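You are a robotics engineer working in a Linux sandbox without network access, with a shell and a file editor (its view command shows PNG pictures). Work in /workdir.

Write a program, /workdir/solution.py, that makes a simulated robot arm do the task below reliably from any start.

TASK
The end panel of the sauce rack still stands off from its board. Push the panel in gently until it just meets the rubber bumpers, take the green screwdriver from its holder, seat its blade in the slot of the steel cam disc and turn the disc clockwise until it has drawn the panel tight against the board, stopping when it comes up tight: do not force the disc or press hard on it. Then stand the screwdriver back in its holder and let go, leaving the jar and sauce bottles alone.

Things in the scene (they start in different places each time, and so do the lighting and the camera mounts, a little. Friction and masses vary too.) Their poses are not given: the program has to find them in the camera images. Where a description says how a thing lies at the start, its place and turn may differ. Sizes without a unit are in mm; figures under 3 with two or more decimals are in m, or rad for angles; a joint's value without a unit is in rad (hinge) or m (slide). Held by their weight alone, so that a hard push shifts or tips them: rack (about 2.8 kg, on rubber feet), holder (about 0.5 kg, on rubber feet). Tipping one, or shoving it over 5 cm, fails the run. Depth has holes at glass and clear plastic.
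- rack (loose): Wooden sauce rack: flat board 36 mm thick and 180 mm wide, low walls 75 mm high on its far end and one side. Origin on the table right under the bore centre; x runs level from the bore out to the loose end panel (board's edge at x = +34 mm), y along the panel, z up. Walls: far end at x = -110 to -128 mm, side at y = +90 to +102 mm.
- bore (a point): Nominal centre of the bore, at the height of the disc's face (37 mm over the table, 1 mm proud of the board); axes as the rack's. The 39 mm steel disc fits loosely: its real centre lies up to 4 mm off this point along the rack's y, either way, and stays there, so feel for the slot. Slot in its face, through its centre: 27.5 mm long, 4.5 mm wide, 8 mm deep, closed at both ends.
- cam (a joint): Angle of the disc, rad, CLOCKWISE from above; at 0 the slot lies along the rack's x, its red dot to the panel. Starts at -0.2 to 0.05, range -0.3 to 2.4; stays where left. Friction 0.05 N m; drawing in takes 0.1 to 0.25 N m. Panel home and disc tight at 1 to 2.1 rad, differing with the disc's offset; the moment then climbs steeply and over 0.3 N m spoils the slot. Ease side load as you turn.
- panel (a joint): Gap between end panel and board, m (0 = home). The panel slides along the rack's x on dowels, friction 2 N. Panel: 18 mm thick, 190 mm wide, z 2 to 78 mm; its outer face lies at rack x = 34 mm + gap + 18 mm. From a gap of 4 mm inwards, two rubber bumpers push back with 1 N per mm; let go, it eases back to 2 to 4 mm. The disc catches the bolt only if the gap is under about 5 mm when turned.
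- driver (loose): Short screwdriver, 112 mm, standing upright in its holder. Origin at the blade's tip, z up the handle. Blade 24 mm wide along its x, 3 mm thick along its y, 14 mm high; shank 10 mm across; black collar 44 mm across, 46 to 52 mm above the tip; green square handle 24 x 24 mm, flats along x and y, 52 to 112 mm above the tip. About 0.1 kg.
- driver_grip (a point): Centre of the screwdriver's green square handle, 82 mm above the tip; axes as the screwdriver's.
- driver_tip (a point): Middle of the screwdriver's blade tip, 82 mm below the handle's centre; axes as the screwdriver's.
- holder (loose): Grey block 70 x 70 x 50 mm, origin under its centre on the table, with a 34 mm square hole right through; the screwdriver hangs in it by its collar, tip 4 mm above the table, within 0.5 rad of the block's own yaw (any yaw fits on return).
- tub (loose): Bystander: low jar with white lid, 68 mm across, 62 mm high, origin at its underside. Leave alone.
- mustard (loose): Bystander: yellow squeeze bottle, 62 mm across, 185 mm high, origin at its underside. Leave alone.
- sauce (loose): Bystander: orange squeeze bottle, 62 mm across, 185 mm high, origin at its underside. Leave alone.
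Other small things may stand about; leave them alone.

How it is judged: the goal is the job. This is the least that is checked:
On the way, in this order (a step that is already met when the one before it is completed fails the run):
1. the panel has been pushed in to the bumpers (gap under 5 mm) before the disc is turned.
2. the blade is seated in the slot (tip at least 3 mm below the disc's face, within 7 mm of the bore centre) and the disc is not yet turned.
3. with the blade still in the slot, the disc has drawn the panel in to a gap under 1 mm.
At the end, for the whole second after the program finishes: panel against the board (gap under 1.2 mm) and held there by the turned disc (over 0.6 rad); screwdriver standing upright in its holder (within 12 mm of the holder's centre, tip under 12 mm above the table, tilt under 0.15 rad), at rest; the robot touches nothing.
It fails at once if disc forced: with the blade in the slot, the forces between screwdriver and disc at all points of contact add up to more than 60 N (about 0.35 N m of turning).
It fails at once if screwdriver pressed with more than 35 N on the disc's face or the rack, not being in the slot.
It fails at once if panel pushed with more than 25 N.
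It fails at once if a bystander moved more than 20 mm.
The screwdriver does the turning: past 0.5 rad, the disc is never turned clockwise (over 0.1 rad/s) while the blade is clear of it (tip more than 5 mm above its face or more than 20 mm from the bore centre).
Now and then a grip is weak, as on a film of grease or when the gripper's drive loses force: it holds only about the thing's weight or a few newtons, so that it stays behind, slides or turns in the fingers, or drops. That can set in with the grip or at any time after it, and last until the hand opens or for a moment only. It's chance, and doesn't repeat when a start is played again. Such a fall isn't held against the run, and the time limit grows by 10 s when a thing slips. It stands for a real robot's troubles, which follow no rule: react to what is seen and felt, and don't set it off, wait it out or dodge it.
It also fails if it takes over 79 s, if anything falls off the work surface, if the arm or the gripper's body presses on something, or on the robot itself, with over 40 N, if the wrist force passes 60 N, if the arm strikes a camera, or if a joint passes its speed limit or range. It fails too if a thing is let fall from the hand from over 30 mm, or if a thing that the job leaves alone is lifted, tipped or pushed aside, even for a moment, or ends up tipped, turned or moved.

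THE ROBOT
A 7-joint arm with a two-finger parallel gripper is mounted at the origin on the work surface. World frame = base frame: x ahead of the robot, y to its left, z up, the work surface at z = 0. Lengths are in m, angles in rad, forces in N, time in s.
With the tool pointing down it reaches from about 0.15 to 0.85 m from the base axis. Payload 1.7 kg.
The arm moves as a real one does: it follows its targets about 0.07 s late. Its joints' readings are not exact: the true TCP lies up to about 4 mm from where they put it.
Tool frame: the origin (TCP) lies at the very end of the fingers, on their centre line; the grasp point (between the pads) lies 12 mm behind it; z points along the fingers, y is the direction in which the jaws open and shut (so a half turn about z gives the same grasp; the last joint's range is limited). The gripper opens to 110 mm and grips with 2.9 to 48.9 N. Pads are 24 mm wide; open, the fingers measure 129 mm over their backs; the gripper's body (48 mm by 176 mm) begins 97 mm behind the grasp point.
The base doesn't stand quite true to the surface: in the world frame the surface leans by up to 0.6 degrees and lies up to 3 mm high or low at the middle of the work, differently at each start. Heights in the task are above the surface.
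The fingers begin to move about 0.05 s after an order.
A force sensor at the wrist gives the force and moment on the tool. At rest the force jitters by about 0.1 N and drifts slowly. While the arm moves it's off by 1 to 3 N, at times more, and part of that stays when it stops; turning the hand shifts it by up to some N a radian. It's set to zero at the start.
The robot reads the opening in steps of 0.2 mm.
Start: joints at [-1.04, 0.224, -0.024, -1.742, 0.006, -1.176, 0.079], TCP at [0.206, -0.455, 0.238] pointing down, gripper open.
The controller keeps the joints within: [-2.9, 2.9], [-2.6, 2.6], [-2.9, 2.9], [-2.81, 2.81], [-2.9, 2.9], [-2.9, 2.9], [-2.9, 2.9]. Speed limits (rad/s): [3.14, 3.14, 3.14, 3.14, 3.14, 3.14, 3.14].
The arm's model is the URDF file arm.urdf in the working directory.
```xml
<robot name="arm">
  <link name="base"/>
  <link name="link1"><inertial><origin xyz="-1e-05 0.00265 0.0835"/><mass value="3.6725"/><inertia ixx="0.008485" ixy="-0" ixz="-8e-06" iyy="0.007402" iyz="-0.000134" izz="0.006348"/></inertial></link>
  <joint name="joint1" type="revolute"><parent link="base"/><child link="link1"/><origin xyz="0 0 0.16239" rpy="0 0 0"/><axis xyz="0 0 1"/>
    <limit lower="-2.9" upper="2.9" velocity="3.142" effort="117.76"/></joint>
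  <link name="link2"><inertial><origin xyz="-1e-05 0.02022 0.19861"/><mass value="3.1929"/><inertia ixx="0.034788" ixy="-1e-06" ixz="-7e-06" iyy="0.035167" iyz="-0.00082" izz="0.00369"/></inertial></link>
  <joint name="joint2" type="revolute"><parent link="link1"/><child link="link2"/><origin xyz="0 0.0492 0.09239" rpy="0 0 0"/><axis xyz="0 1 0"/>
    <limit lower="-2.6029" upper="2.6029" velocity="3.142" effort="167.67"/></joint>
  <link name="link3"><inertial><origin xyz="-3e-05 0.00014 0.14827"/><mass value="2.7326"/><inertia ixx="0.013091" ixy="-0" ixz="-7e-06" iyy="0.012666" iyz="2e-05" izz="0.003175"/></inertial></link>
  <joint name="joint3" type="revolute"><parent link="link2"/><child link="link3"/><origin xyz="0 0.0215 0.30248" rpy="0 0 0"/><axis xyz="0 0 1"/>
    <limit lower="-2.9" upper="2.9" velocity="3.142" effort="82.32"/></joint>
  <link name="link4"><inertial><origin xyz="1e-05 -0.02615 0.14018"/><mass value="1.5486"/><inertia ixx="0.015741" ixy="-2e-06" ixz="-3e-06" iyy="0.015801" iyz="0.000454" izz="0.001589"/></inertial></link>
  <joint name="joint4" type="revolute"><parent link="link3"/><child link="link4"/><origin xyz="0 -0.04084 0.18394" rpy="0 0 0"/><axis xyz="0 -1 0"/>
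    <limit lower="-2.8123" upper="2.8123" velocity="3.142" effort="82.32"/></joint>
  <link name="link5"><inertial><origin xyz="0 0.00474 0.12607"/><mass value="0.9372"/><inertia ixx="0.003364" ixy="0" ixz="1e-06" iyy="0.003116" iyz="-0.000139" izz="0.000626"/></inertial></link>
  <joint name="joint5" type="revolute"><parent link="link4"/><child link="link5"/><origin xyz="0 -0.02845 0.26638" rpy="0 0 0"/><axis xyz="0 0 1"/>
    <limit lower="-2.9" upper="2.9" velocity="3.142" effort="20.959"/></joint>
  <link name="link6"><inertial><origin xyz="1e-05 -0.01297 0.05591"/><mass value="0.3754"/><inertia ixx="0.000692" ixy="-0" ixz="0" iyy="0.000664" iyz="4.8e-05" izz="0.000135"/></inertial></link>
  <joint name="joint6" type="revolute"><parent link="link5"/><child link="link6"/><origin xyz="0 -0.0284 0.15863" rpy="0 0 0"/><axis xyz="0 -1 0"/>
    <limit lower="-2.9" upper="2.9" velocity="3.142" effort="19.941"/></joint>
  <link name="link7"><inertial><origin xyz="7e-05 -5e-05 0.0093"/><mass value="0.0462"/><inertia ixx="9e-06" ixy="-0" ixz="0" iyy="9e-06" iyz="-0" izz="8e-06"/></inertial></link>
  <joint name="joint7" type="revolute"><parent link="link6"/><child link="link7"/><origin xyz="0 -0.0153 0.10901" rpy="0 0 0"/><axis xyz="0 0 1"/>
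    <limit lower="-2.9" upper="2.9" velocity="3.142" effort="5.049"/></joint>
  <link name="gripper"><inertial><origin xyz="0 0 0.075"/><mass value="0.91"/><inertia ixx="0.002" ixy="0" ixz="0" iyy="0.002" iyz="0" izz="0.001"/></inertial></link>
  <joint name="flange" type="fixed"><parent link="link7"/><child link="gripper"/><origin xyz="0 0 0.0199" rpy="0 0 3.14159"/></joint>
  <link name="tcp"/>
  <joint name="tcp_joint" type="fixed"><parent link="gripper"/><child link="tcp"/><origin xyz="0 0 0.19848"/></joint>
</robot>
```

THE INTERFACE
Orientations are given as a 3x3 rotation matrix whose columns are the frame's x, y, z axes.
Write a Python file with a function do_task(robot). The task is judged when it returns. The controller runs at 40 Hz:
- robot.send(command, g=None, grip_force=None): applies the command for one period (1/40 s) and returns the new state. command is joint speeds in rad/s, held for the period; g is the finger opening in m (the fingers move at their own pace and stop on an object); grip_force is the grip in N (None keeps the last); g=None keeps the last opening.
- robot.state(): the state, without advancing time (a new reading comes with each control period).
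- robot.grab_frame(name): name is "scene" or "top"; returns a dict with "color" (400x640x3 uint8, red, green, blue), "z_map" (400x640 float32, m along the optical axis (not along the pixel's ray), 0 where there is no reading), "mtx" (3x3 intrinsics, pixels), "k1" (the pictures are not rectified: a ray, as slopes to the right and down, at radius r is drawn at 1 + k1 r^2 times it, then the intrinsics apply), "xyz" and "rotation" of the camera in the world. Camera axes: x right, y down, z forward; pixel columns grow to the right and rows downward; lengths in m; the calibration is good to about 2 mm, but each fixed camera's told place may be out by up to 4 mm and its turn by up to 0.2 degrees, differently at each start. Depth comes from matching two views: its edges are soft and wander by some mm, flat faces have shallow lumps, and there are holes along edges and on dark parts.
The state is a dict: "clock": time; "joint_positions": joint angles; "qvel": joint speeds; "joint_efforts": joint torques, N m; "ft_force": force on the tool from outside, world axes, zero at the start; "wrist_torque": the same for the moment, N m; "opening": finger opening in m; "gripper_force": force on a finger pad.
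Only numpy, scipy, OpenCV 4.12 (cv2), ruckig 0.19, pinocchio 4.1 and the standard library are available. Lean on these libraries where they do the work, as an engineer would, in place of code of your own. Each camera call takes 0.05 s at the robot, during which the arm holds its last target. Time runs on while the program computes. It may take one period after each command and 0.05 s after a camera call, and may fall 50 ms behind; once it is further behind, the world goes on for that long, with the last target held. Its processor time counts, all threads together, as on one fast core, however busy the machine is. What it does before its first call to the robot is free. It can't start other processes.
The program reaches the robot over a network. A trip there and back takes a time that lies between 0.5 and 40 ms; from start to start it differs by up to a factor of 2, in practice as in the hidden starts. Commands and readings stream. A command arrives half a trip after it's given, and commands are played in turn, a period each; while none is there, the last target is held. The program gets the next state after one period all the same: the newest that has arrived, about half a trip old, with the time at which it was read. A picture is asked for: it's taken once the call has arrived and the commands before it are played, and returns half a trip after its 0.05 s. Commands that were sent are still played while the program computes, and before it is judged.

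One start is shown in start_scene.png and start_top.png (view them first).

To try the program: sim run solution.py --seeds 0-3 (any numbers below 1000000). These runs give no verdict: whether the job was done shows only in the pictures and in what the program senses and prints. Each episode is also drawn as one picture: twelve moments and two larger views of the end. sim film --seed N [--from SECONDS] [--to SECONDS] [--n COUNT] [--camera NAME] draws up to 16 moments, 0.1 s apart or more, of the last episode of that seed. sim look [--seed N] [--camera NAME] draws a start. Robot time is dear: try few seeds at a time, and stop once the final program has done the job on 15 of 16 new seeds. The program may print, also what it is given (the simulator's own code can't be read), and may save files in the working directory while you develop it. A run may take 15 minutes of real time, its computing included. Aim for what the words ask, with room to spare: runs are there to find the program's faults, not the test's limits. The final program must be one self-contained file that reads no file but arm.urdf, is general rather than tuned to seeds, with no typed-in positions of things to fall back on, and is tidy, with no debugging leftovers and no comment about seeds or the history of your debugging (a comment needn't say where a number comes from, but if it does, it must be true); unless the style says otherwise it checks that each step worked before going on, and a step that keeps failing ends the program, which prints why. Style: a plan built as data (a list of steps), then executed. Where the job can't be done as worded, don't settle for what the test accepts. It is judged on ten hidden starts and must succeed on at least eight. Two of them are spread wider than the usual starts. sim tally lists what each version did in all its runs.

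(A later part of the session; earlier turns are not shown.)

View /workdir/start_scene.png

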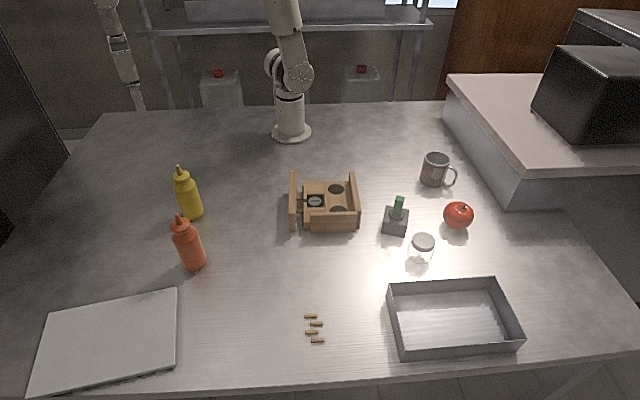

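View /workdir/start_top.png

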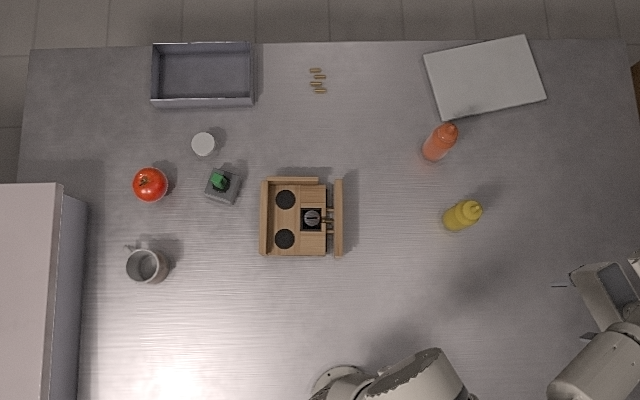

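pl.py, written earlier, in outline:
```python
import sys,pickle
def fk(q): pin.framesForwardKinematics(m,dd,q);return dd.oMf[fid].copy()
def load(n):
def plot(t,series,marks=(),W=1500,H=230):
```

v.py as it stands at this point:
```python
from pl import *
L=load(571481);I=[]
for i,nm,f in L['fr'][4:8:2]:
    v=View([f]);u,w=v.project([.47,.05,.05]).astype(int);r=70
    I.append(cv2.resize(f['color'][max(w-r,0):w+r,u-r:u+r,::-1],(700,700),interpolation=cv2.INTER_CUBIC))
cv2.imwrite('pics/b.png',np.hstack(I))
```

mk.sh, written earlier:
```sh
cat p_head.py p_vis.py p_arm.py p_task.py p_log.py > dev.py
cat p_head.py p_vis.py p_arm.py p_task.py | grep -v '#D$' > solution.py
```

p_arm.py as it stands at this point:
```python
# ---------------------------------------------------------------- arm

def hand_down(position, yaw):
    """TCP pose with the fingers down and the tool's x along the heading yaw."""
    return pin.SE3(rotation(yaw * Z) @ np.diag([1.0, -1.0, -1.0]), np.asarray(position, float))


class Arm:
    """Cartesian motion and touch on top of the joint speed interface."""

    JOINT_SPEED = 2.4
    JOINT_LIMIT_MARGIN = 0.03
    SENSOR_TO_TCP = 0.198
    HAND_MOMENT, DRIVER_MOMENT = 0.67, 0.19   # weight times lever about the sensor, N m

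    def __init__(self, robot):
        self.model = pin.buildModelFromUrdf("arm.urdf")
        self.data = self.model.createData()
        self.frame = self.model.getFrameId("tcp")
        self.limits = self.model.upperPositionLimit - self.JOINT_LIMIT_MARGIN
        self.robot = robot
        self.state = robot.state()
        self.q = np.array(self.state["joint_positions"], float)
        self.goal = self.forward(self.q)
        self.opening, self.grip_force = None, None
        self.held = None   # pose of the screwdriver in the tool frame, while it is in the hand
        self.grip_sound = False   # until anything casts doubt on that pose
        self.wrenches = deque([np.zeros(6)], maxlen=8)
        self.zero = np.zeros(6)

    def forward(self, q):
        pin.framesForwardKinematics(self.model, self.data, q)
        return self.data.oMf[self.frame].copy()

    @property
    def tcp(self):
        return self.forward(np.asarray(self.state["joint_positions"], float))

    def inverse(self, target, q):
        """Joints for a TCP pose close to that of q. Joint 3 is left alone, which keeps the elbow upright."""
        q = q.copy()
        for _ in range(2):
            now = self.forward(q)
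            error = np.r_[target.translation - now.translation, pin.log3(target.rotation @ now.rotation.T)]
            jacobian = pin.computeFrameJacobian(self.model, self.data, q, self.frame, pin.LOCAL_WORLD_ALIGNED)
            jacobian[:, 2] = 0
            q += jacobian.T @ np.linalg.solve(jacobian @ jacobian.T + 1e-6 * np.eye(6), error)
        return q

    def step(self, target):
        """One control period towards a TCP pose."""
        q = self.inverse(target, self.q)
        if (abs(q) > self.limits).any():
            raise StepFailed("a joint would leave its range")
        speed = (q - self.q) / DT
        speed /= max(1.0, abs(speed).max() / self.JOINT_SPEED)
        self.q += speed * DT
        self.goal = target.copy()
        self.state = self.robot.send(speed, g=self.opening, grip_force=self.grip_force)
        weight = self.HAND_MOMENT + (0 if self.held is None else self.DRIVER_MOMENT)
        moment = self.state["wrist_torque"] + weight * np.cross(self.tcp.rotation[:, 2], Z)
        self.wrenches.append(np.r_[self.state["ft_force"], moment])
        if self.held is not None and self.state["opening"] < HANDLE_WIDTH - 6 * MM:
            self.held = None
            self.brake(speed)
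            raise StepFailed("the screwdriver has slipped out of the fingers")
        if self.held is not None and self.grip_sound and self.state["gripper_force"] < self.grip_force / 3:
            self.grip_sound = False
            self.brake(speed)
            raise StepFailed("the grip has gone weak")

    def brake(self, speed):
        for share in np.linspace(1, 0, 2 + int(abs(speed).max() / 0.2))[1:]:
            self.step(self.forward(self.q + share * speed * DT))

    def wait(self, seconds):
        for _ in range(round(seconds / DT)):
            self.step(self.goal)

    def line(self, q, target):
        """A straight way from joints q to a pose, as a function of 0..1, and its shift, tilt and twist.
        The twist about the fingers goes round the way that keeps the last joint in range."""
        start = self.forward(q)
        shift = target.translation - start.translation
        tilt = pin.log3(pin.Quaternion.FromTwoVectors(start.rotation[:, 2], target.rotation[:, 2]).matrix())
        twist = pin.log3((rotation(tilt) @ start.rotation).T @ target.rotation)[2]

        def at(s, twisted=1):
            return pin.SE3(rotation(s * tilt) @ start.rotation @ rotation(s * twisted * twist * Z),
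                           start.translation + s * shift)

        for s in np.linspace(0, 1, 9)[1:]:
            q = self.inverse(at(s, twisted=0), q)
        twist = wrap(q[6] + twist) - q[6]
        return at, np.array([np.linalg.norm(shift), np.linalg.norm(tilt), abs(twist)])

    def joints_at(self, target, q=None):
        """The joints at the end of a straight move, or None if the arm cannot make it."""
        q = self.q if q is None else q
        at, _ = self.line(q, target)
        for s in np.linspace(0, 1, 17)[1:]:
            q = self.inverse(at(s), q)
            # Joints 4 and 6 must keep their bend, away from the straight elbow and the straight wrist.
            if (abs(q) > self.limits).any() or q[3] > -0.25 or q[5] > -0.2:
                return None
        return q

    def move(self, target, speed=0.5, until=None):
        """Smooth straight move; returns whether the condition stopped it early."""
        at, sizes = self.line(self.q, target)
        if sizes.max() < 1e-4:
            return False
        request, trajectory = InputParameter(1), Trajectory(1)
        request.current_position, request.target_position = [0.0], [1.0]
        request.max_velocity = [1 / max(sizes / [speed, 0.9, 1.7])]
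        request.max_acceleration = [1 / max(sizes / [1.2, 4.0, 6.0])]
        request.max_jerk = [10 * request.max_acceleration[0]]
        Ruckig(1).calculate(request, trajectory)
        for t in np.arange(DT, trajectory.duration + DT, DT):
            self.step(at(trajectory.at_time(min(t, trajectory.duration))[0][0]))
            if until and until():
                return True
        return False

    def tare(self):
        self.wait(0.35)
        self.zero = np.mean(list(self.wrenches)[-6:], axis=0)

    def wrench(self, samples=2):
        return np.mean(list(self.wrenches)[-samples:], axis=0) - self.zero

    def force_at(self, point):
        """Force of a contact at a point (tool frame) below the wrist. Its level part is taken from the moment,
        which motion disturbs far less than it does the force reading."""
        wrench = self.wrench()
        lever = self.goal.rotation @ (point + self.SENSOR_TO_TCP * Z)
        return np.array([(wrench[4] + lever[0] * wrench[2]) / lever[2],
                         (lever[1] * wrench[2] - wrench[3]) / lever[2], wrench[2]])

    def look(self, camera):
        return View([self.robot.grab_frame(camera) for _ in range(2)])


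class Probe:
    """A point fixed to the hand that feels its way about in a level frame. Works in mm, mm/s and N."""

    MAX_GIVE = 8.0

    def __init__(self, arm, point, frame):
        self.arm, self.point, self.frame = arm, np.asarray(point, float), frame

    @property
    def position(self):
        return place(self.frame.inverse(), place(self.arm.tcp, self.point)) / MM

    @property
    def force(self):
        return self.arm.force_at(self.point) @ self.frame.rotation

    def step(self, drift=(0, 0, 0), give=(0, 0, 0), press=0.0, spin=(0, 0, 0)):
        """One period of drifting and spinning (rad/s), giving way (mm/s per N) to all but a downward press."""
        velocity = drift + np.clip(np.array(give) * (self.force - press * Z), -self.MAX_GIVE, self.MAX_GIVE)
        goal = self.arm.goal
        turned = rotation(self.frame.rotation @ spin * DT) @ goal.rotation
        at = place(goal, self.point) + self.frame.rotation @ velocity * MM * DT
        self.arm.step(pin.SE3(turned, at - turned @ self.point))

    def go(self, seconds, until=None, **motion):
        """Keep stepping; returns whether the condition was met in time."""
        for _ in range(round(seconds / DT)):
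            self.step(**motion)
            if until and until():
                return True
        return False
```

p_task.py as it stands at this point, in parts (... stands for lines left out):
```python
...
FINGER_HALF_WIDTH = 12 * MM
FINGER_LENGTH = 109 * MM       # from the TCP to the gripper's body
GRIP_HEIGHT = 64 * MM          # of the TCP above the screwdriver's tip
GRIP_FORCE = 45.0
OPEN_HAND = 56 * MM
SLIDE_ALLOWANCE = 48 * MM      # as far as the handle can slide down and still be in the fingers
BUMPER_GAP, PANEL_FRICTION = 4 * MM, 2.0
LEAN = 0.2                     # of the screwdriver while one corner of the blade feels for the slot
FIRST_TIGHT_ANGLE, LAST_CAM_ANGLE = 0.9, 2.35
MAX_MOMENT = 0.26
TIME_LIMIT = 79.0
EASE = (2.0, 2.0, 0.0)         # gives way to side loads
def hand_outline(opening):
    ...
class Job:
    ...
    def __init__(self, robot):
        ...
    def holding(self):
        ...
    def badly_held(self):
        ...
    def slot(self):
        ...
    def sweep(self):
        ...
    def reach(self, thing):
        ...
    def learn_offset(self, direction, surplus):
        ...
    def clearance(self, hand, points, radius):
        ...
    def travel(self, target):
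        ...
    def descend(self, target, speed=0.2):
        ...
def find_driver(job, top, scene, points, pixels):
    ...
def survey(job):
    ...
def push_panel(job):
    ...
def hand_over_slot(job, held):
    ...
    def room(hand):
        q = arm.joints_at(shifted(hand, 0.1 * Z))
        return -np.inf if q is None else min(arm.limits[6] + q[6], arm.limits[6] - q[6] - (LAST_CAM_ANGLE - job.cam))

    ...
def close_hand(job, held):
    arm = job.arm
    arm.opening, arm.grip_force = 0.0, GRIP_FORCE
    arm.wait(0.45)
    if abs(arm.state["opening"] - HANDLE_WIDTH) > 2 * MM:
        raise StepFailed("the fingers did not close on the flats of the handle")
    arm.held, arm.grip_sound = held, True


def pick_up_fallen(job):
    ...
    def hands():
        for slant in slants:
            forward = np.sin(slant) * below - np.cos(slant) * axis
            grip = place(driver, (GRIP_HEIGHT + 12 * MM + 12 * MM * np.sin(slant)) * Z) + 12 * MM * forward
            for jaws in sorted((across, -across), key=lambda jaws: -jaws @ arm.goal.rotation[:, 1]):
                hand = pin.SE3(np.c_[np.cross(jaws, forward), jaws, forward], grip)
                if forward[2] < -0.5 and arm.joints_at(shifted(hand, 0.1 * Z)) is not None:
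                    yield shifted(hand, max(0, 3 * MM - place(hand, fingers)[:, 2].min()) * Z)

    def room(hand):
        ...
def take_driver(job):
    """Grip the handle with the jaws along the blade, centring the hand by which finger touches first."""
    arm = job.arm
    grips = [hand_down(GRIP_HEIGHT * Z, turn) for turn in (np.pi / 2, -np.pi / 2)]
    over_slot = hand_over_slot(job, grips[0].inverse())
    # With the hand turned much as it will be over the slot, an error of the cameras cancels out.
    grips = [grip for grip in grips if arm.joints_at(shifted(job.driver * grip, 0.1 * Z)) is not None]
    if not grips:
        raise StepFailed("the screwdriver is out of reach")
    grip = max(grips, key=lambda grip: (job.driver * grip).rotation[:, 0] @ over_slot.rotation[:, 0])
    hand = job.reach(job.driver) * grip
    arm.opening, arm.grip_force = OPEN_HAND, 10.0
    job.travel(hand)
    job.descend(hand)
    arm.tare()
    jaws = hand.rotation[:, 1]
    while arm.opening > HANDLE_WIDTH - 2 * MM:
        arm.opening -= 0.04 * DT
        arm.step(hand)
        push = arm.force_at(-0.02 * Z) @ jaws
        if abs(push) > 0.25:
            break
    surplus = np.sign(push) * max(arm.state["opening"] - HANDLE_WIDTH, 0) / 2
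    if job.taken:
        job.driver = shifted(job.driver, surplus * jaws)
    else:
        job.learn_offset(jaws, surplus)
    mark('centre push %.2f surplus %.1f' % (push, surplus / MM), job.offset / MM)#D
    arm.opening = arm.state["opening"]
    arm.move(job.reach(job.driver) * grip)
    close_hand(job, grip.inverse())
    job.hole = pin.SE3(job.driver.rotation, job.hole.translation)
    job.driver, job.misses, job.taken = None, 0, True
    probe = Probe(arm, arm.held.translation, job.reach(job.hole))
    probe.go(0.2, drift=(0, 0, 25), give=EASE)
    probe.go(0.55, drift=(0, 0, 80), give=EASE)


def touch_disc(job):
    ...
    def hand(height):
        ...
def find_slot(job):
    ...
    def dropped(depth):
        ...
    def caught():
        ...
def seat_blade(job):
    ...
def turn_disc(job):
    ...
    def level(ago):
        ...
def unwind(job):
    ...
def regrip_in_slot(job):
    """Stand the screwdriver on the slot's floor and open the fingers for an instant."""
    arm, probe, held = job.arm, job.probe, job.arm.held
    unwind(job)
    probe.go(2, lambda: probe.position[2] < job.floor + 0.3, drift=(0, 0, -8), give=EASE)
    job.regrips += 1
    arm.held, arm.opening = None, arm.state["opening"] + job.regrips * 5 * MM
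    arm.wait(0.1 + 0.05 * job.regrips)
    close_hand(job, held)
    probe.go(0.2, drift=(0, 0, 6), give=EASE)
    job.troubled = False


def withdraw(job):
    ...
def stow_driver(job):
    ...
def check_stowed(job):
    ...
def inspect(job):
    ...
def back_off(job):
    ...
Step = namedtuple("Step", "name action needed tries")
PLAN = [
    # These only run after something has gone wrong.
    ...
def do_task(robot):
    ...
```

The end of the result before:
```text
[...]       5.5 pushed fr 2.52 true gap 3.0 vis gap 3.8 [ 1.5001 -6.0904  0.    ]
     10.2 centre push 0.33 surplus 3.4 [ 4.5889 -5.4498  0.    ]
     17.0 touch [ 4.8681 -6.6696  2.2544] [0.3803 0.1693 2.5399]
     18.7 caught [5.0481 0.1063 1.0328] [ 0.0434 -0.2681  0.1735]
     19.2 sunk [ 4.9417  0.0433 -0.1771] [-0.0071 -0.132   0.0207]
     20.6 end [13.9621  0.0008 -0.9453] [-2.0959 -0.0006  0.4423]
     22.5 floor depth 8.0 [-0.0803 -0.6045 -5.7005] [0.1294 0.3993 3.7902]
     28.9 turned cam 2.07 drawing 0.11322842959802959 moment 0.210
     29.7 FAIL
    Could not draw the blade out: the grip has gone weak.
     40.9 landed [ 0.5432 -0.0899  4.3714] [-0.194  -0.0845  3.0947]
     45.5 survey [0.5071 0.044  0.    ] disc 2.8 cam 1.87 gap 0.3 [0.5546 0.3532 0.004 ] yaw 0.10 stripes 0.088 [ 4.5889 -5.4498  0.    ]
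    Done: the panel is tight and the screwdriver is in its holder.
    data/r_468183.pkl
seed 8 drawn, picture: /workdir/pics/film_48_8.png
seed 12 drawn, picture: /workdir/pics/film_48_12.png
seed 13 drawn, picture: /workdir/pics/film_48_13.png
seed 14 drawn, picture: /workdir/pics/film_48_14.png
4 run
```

```bash
cd /workdir; python3 pl.py 468183 28.5 35; cat > v.py <<'E'
from pl import *
I=[]
for n,c in((571481,[.47,.06,.05]),(623495,[.61,.07,.08])):
  L=load(n)
  for i,nm,f in L['fr'][4:8:2]:
    v=View([f]);u,w=v.project(c).astype(int);r=55
    I.append(cv2.resize(f['color'][max(w-r,0):w+r,u-r:u+r,::-1],(450,450),interpolation=cv2.INTER_CUBIC))
  for i,s in L['marks']:
    if s[0]=='FAIL': print(L['t'][i-1],L['q'][i-1].round(2),L['p'][i-1],L['o'][i-1],L['gf'][i-1],L['F'][i-1])
cv2.imwrite('pics/b.png',np.hstack(I))
E
python3 v.py
```

View /workdir/pics/a.png

View /workdir/pics/b.png

```text
14.175 [ 0.3   0.17 -0.02 -1.87 -0.21 -1.11  0.06] [0.47566227 0.02841767 0.22840377] 0.026491999999999998 0.0 [ 1.50915879 -0.14502986  0.43168445]
14.925 [ 0.6   0.11 -0.02 -1.91 -0.04 -1.13 -0.36] [0.39109971 0.19270084 0.23006219] 0.001253 0.0 [0.45119633 2.5275132  0.22918047]
22.9583 [ 0.33  0.28 -0.02 -2.62 -2.44 -0.45  2.86] [0.43448361 0.07812927 0.05756025] 0.046002999999999995 0.0 [0.80244084 0.04062157 0.56859533]
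31.1333 [ 0.32  0.26 -0.02 -2.62 -2.45 -0.43  2.86] [0.43509234 0.07786565 0.06103383] 0.046002999999999995 0.0 [ 0.79962161 -0.02855686  0.12078187]
39.4583 [ 0.32  0.27 -0.02 -2.62 -2.44 -0.43  2.86] [0.43469329 0.07827336 0.05887107] 0.046002999999999995 0.0 [ 1.2183578  -0.14479619 -0.29287269]
12.0 [ 0.54  0.77 -0.02 -1.32  0.02 -1.05 -0.46] [0.63066106 0.31751827 0.06848383] 0.023985999999999997 5.668431222438812 [ 1.94526211 -0.67379677  0.23611698]
37.0 [ 0.39  0.53 -0.02 -1.32  0.01 -1.29  0.43] [0.62269774 0.19822276 0.22940114] 0.0005369999999999999 0.0 [-0.71502246  1.18878259 -0.44722658]
46.1417 [ 0.35  0.6  -0.02 -1.61 -0.29 -1.02  0.63] [0.6071074  0.07982594 0.09750305] 0.026670999999999997 44.999062861315906 [0.88923944 0.02263299 0.16024927]
56.15 [ 0.35  0.6  -0.02 -1.61 -0.28 -1.01  0.62] [0.60728289 0.07940053 0.09774612] 0.026133999999999998 42.42649985477328 [ 0.4029571  -0.14459585  0.63328077]
66.325 [ 0.35  0.61 -0.02 -1.6  -0.28 -1.04  0.66] [0.60745438 0.07892928 0.0978198 ] 0.026670999999999997 44.99596746725729 [ 0.52376916 -0.17642406  0.2275472 ]
```

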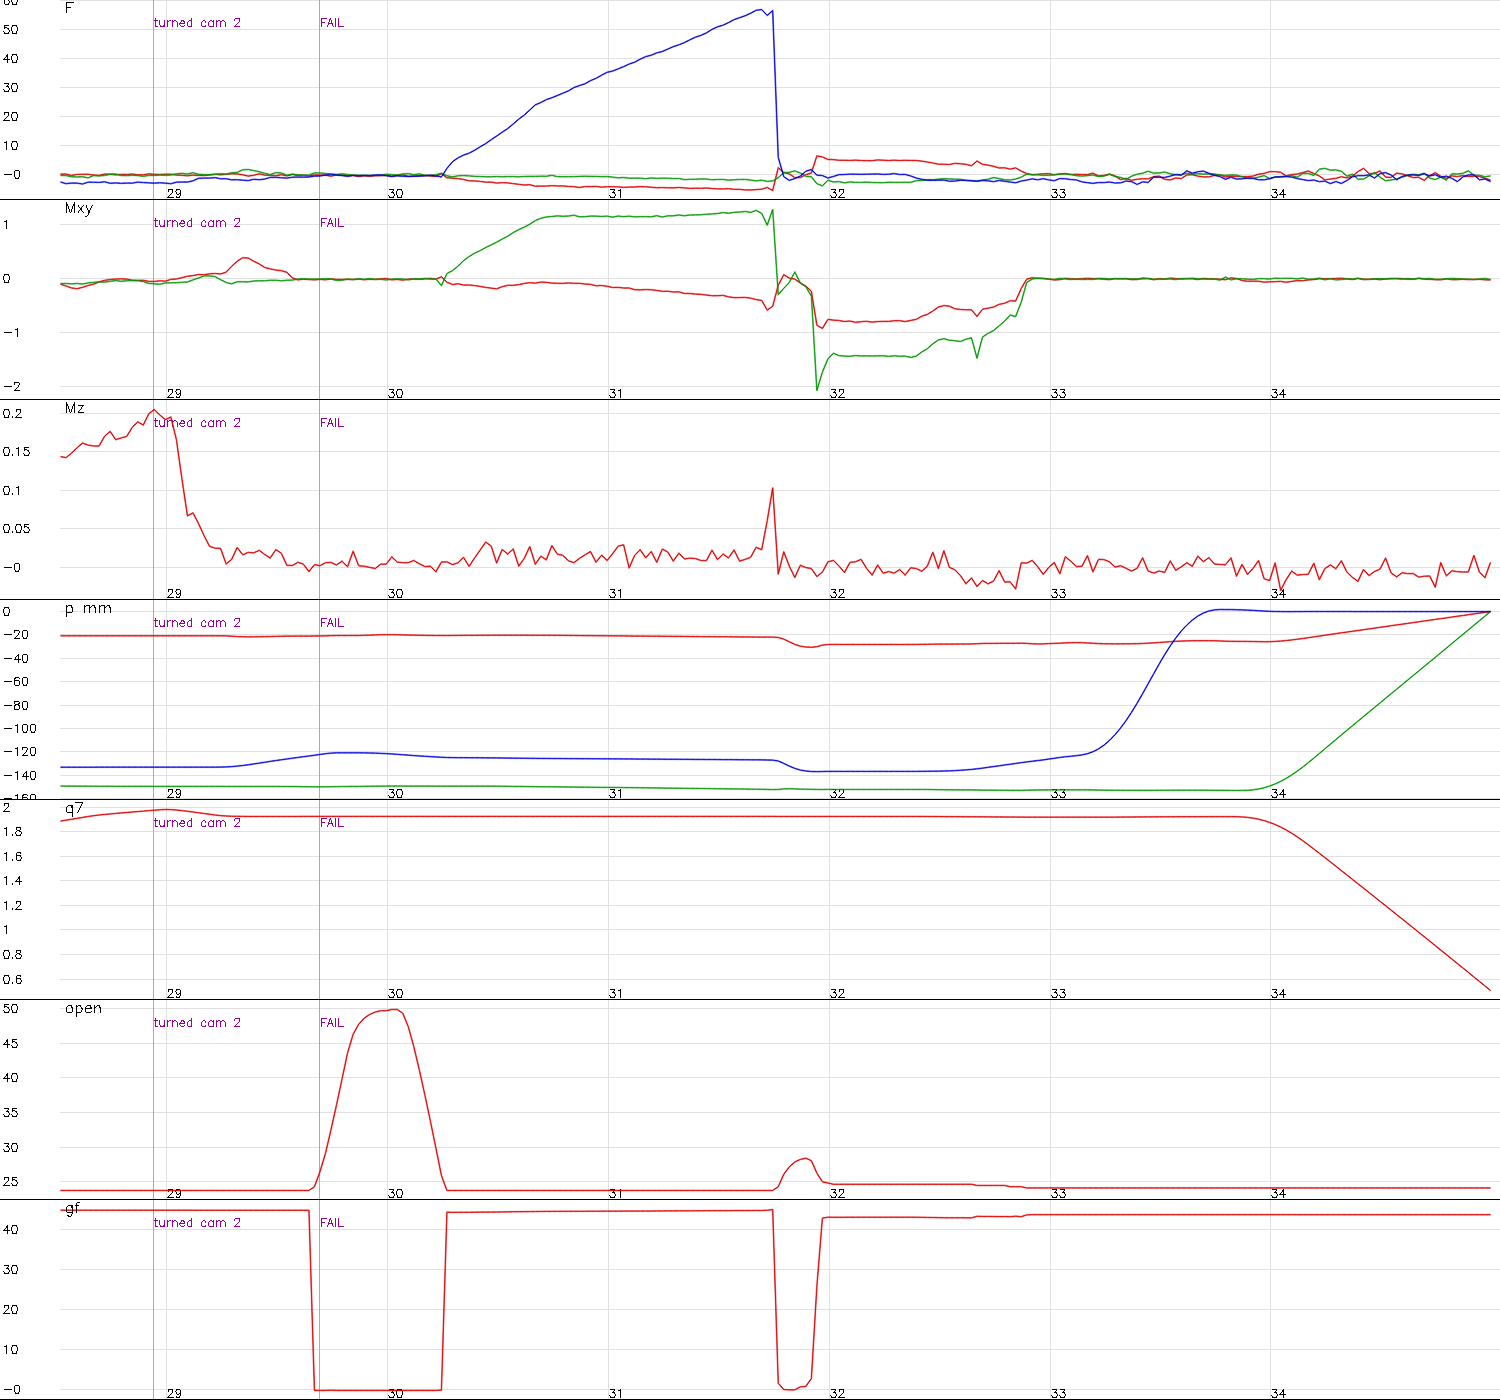

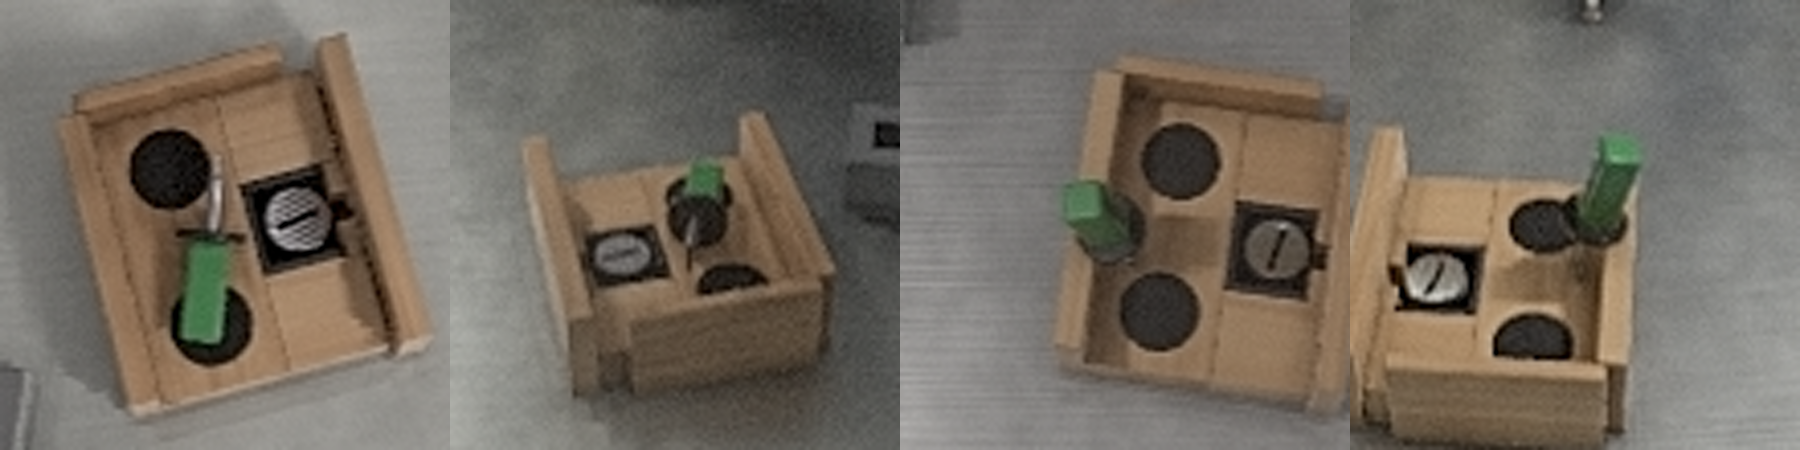

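```bash
cd /workdir; python3 - <<'E'
def rep(a,b):
    global s
    assert a in s,a
    s=s.replace(a,b)
s=open('p_arm.py').read()
rep('''    def joints_at(self, target, q=None):
        """The joints at the end of a straight move, or None if the arm cannot make it."""
        q = self.q if q is None else q
        at, _ = self.line(q, target)
        for s in np.linspace(0, 1, 17)[1:]:
            q = self.inverse(at(s), q)
            # Joints 4 and 6 must keep their bend, away from the straight elbow and the straight wrist.
            if (abs(q) > self.limits).any() or q[3] > -0.25 or q[5] > -0.2:
                return None
        return q
''','''    def joints_at(self, target, spare=0.1):
        """The joints after going up, across and down to a pose, or None if that leaves less than spare of a range."""
        q = self.q
        height = max(self.goal.translation[2], target.translation[2] + 0.1, 0.2)
        legs = [shifted(end, (height - end.translation[2]) * Z) for end in (self.goal, target)] + [target]
        for leg, count in zip(legs, (3, 16, 5)):
            at, _ = self.line(q, leg)
            for s in np.linspace(0, 1, count + 1)[1:]:
                q = self.inverse(at(s), q)
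                # Joints 4 and 6 must keep their bend, away from the straight elbow and the straight wrist.
                if (abs(q) > self.limits - (spare if leg is target else 0)).any() or q[3] > -0.25 or q[5] > -0.2:
                    return None
        return q
''')
rep('''        speed /= max(1.0, abs(speed).max() / self.JOINT_SPEED)
''','''        self.lagging = abs(speed).max() > self.JOINT_SPEED
        if self.lagging:
            speed *= self.JOINT_SPEED / abs(speed).max()
''')
rep('''                return True
        return False

    def tare''','''                return True
        while self.lagging:
            self.step(self.goal)
        return False

    def tare''')
rep("        self.opening, self.grip_force = None, None\n","        self.lagging = False\n        self.opening, self.grip_force = None, None\n")
rep("    MAX_GIVE = 8.0\n","    MAX_GIVE = 8.0\n    MAX_FORCE = 15.0\n")
rep("        velocity = drift + np.clip(","        if np.linalg.norm(self.force) > self.MAX_FORCE:\n            self.arm.move(shifted(self.arm.tcp, MM * Z))\n            raise StepFailed(\"the contact force grew too large\")\n        velocity = drift + np.clip(")
open('p_arm.py','w').write(s)
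s=open('p_task.py').read()
rep("arm.joints_at(shifted(hand, 0.1 * Z))\n        return -np.inf","arm.joints_at(hand, spare=0)\n        return -np.inf")
rep("arm.joints_at(shifted(job.driver * grip, 0.1 * Z))","arm.joints_at(job.driver * grip)")
rep("arm.joints_at(shifted(hand, 0.1 * Z))","arm.joints_at(hand)")
rep('abs(arm.state["opening"] - HANDLE_WIDTH) > 2 * MM','not -2 * MM < arm.state["opening"] - HANDLE_WIDTH < (7 if job.fallen else 3.5) * MM')
rep("probe.go(2, lambda: probe.position[2] < job.floor + 0.3,","probe.go(2, lambda: probe.position[2] < job.floor + 0.3 or probe.force[2] > 4,")
rep("    job.regrips += 1\n","    # If the blade is down before the hand is, the handle has slid by the difference.\n    held = held * pose(-max(probe.position[2] - job.floor - 0.3, 0) * MM * Z)\n    probe.point = held.translation\n    job.regrips += 1\n")
open('p_task.py','w').write(s)
E
cat > faults.py <<'E'
FAULTS={571481:('centre',2.9,'drop'),336672:('centre',2.6,'drop'),623495:('turned',2.6,'drop'),468183:('turned',.65,'drop')}
E
sh mk.sh; sim run dev.py --seeds 8,12-14
```

```text
seed 8: ran (72.32 s, 1.7 s of it while the program computed)
  peaks (forces smoothed over 0.04 s; joint_speed as a share of its limit): {'wrist_N': 19.68, 'joint_speed': 0.73}
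  printed:
    fault ('centre', 2.9, 'drop')
      0.0 survey [0.475  0.0181 0.    ] disc -0.9 cam -0.12 gap 14.7 [0.3688 0.2322 0.004 ] yaw -0.46 stripes 0.074 [1.7781 0.1003 0.    ]
      6.5 pushed fr 2.52 true gap 3.0 vis gap 3.7 [ 1.9003 -0.5973  0.    ]
     11.2 centre push -0.63 surplus -0.9 [ 0.9748 -0.7026  0.    ]
     14.2 FAIL
    Could not touch the disc: the grip has gone weak.
     14.9 FAIL
    Could not put the screwdriver back for a new grip: the screwdriver has slipped out of the fingers.
     18.4 fallen [0.4908 0.0016 0.0356] [-0.099   0.1893  0.9769]
     18.4 pick [ 0.099  -0.1893 -0.9769] [0.4854 0.013  0.0981] 0
     31.4 landed [0.3201 0.5864 0.8005] [-0.1764 -0.1916  2.8487]
     35.8 survey [0.4729 0.0193 0.    ] disc -1.2 cam -0.16 gap 4.5 [0.3689 0.2322 0.004 ] yaw 1.09 stripes 0.064 [ 0.9748 -0.7026  0.    ]
     41.1 centre push 0.01 surplus 0.9 [ 0.9748 -0.7026  0.    ]
     47.8 touch [ 4.882  -6.7561  0.719 ] [0.4184 0.3751 3.1801]
     49.4 caught [ 5.0965 -0.9216 -0.4906] [ 0.0122 -0.8338 -0.0184]
     49.8 sunk [ 5.0031 -1.0371 -1.7315] [-0.0442 -0.5871  0.0222]
     51.2 end [13.5121 -1.2886 -2.6659] [-1.8412 -0.1744 -0.4875]
     53.0 floor depth 7.8 [-0.6671 -1.6658 -7.1184] [0.1131 0.8058 4.0718]
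     58.5 turned cam 1.77 drawing 0.11691081033931383 moment 0.194
     66.2 landed [ 0.5769 -0.2961  1.0658] [-0.451   0.4842  4.2795]
     70.5 survey [0.4729 0.0193 0.    ] disc -1.7 cam 1.64 gap 0.7 [0.3683 0.232  0.004 ] yaw 1.09 stripes 0.058 [ 0.9748 -0.7026  0.    ]
    Done: the panel is tight and the screwdriver is in its holder.
    data/r_571481.pkl
seed 12: ran (39.13 s, 1.0 s of it while the program computed)
  peaks (forces smoothed over 0.04 s; joint_speed as a share of its limit): {'wrist_N': 57.91, 'joint_speed': 0.57}
  printed:
    fault ('centre', 2.6, 'drop')
      0.0 survey [0.525  0.0083 0.    ] disc 2.6 cam -0.06 gap 22.1 [0.5447 0.2165 0.004 ] yaw 2.69 stripes 0.074 [ 0.8623 -1.2024  0.    ]
      7.0 pushed fr 2.29 true gap 3.0 vis gap 1.8 [ 0.3558 -3.7936  0.    ]
     11.8 centre push 0.20 surplus 0.9 [ 1.1698 -3.9709  0.    ]
     14.7 FAIL
    Could not touch the disc: the grip has gone weak.
     15.4 FAIL
    Could not put the screwdriver back for a new grip: the screwdriver has slipped out of the fingers.
     19.0 fallen [0.5429 0.0593 0.069 ] [ 0.5087 -0.8395 -0.191 ]
     19.0 pick [-0.3229  0.4769 -0.8175] [ 0.5844 -0.0119  0.0425] -0.020763119415680042
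     22.7 FAIL
    Could not pick the fallen screwdriver up: the hand met something on its way down.
     26.6 fallen [0.5444 0.0605 0.0674] [ 0.4934 -0.8534 -0.1679]
     26.6 pick [-0.4453  0.7384 -0.5065] [ 0.5816 -0.0061  0.0472] -0.016368057459883442
     30.3 FAIL
    Could not pick the fallen screwdriver up: the hand met something on its way down.
     34.1 fallen [0.5464 0.0608 0.0701] [ 0.4968 -0.8451 -0.1977]
     34.1 pick [-0.4165  0.6779 -0.6058] [ 0.5848 -0.0069  0.0461] -0.01978266247764251
     37.8 FAIL
    Could not pick the fallen screwdriver up: the hand met something on its way down.
    Giving up, as this step keeps failing.
    data/r_336672.pkl
seed 13: ran (57.76 s, 1.07 s of it while the program computed)
  peaks (forces smoothed over 0.04 s; joint_speed as a share of its limit): {'wrist_N': 6.92, 'joint_speed': 0.77}
  printed:
    fault ('turned', 2.6, 'drop')
      0.0 survey [ 0.6102 -0.0226  0.    ] disc 0.6 cam -0.20 gap 25.0 [0.6329 0.3212 0.004 ] yaw 2.54 stripes 0.059 [-1.2999 -0.5603  0.    ]
      6.6 pushed fr 2.42 true gap 3.1 vis gap 4.0 [-1.8237 -4.2036  0.    ]
     11.3 centre push 0.02 surplus 0.9 [-0.9629 -4.3634  0.    ]
     18.3 touch [ 5.013  -6.4944  0.2166] [0.2071 0.2131 2.004 ]
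     20.4 caught [ 4.9941  1.047  -0.9993] [ 0.1166 -1.394   0.4205]
     20.8 sunk [ 4.9972  0.9416 -2.1808] [-0.0195 -1.3867  0.1566]
     22.2 end [13.6473  0.1744 -2.7291] [-2.13   -0.1305  0.32  ]
     24.1 floor depth 8.0 [-0.6524  0.2182 -7.8172] [-0.0891  0.4606  3.4618]
     30.2 turned cam 1.93 drawing 0.07563129732015698 moment 0.169
     33.7 FAIL
    Could not stand the screwdriver in its holder: the screwdriver has slipped out of the fingers.
     37.6 fallen [0.5994 0.1715 0.0361] [ 0.5227  0.8188 -0.2376]
     37.6 pick [-0.2552 -0.4169 -0.8724] [0.6412 0.2339 0.0091] 0
     51.2 landed [-0.7011 -1.9827  0.1524] [0.0409 0.524  2.4315]
     55.9 survey [ 0.6101 -0.0226  0.    ] disc 0.3 cam 1.80 gap 1.3 [0.6348 0.3174 0.004 ] yaw -0.57 stripes 0.060 [-0.9629 -4.3634  0.    ]
    Done: the panel is tight and the screwdriver is in its holder.
    data/r_623495.pkl
seed 14: ran (45.93 s, 0.92 s of it while the program computed)
  peaks (forces smoothed over 0.04 s; joint_speed as a share of its limit): {'wrist_N': 6.15, 'joint_speed': 0.49}
  printed:
    fault ('turned', 0.65, 'drop')
      0.0 survey [0.5072 0.0441 0.    ] disc 2.8 cam -0.15 gap 13.0 [0.5567 0.3492 0.004 ] yaw 0.03 stripes 0.088 [ 0.2904 -0.6996  0.    ]
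      5.5 pushed fr 2.48 true gap 3.0 vis gap 3.8 [ 1.4933 -6.0603  0.    ]
     10.2 centre push 0.31 surplus 3.4 [ 4.5821 -5.4197  0.    ]
     17.0 touch [ 4.7859 -6.631   2.2626] [0.3791 0.2164 2.425 ]
     18.7 caught [5.0722 0.069  1.0529] [ 0.0635 -0.1146  0.1342]
     19.2 sunk [ 5.0153 -0.0119 -0.0441] [ 0.0625 -0.0099  0.1955]
     20.5 end [13.8942 -0.0049 -0.9605] [-1.9208 -0.0408  0.2031]
     22.4 floor depth 8.0 [-0.2477 -0.6073 -5.6946] [0.1355 0.4367 4.3193]
     28.9 turned cam 2.07 drawing 0.10983958979042507 moment 0.206
     29.6 FAIL
    Could not draw the blade out: the grip has gone weak.
     39.4 landed [0.6475 0.0227 5.5931] [-0.288  -0.3245  2.9556]
     44.0 survey [0.5072 0.044  0.    ] disc 2.8 cam 1.88 gap 0.2 [0.555  0.3556 0.004 ] yaw 0.09 stripes 0.076 [ 4.5821 -5.4197  0.    ]
    Done: the panel is tight and the screwdriver is in its holder.
    data/r_468183.pkl
seed 8 drawn, picture: /workdir/pics/film_52_8.png
seed 12 drawn, picture: /workdir/pics/film_52_12.png
seed 13 drawn, picture: /workdir/pics/film_52_13.png
seed 14 drawn, picture: /workdir/pics/film_52_14.png
4 run
```

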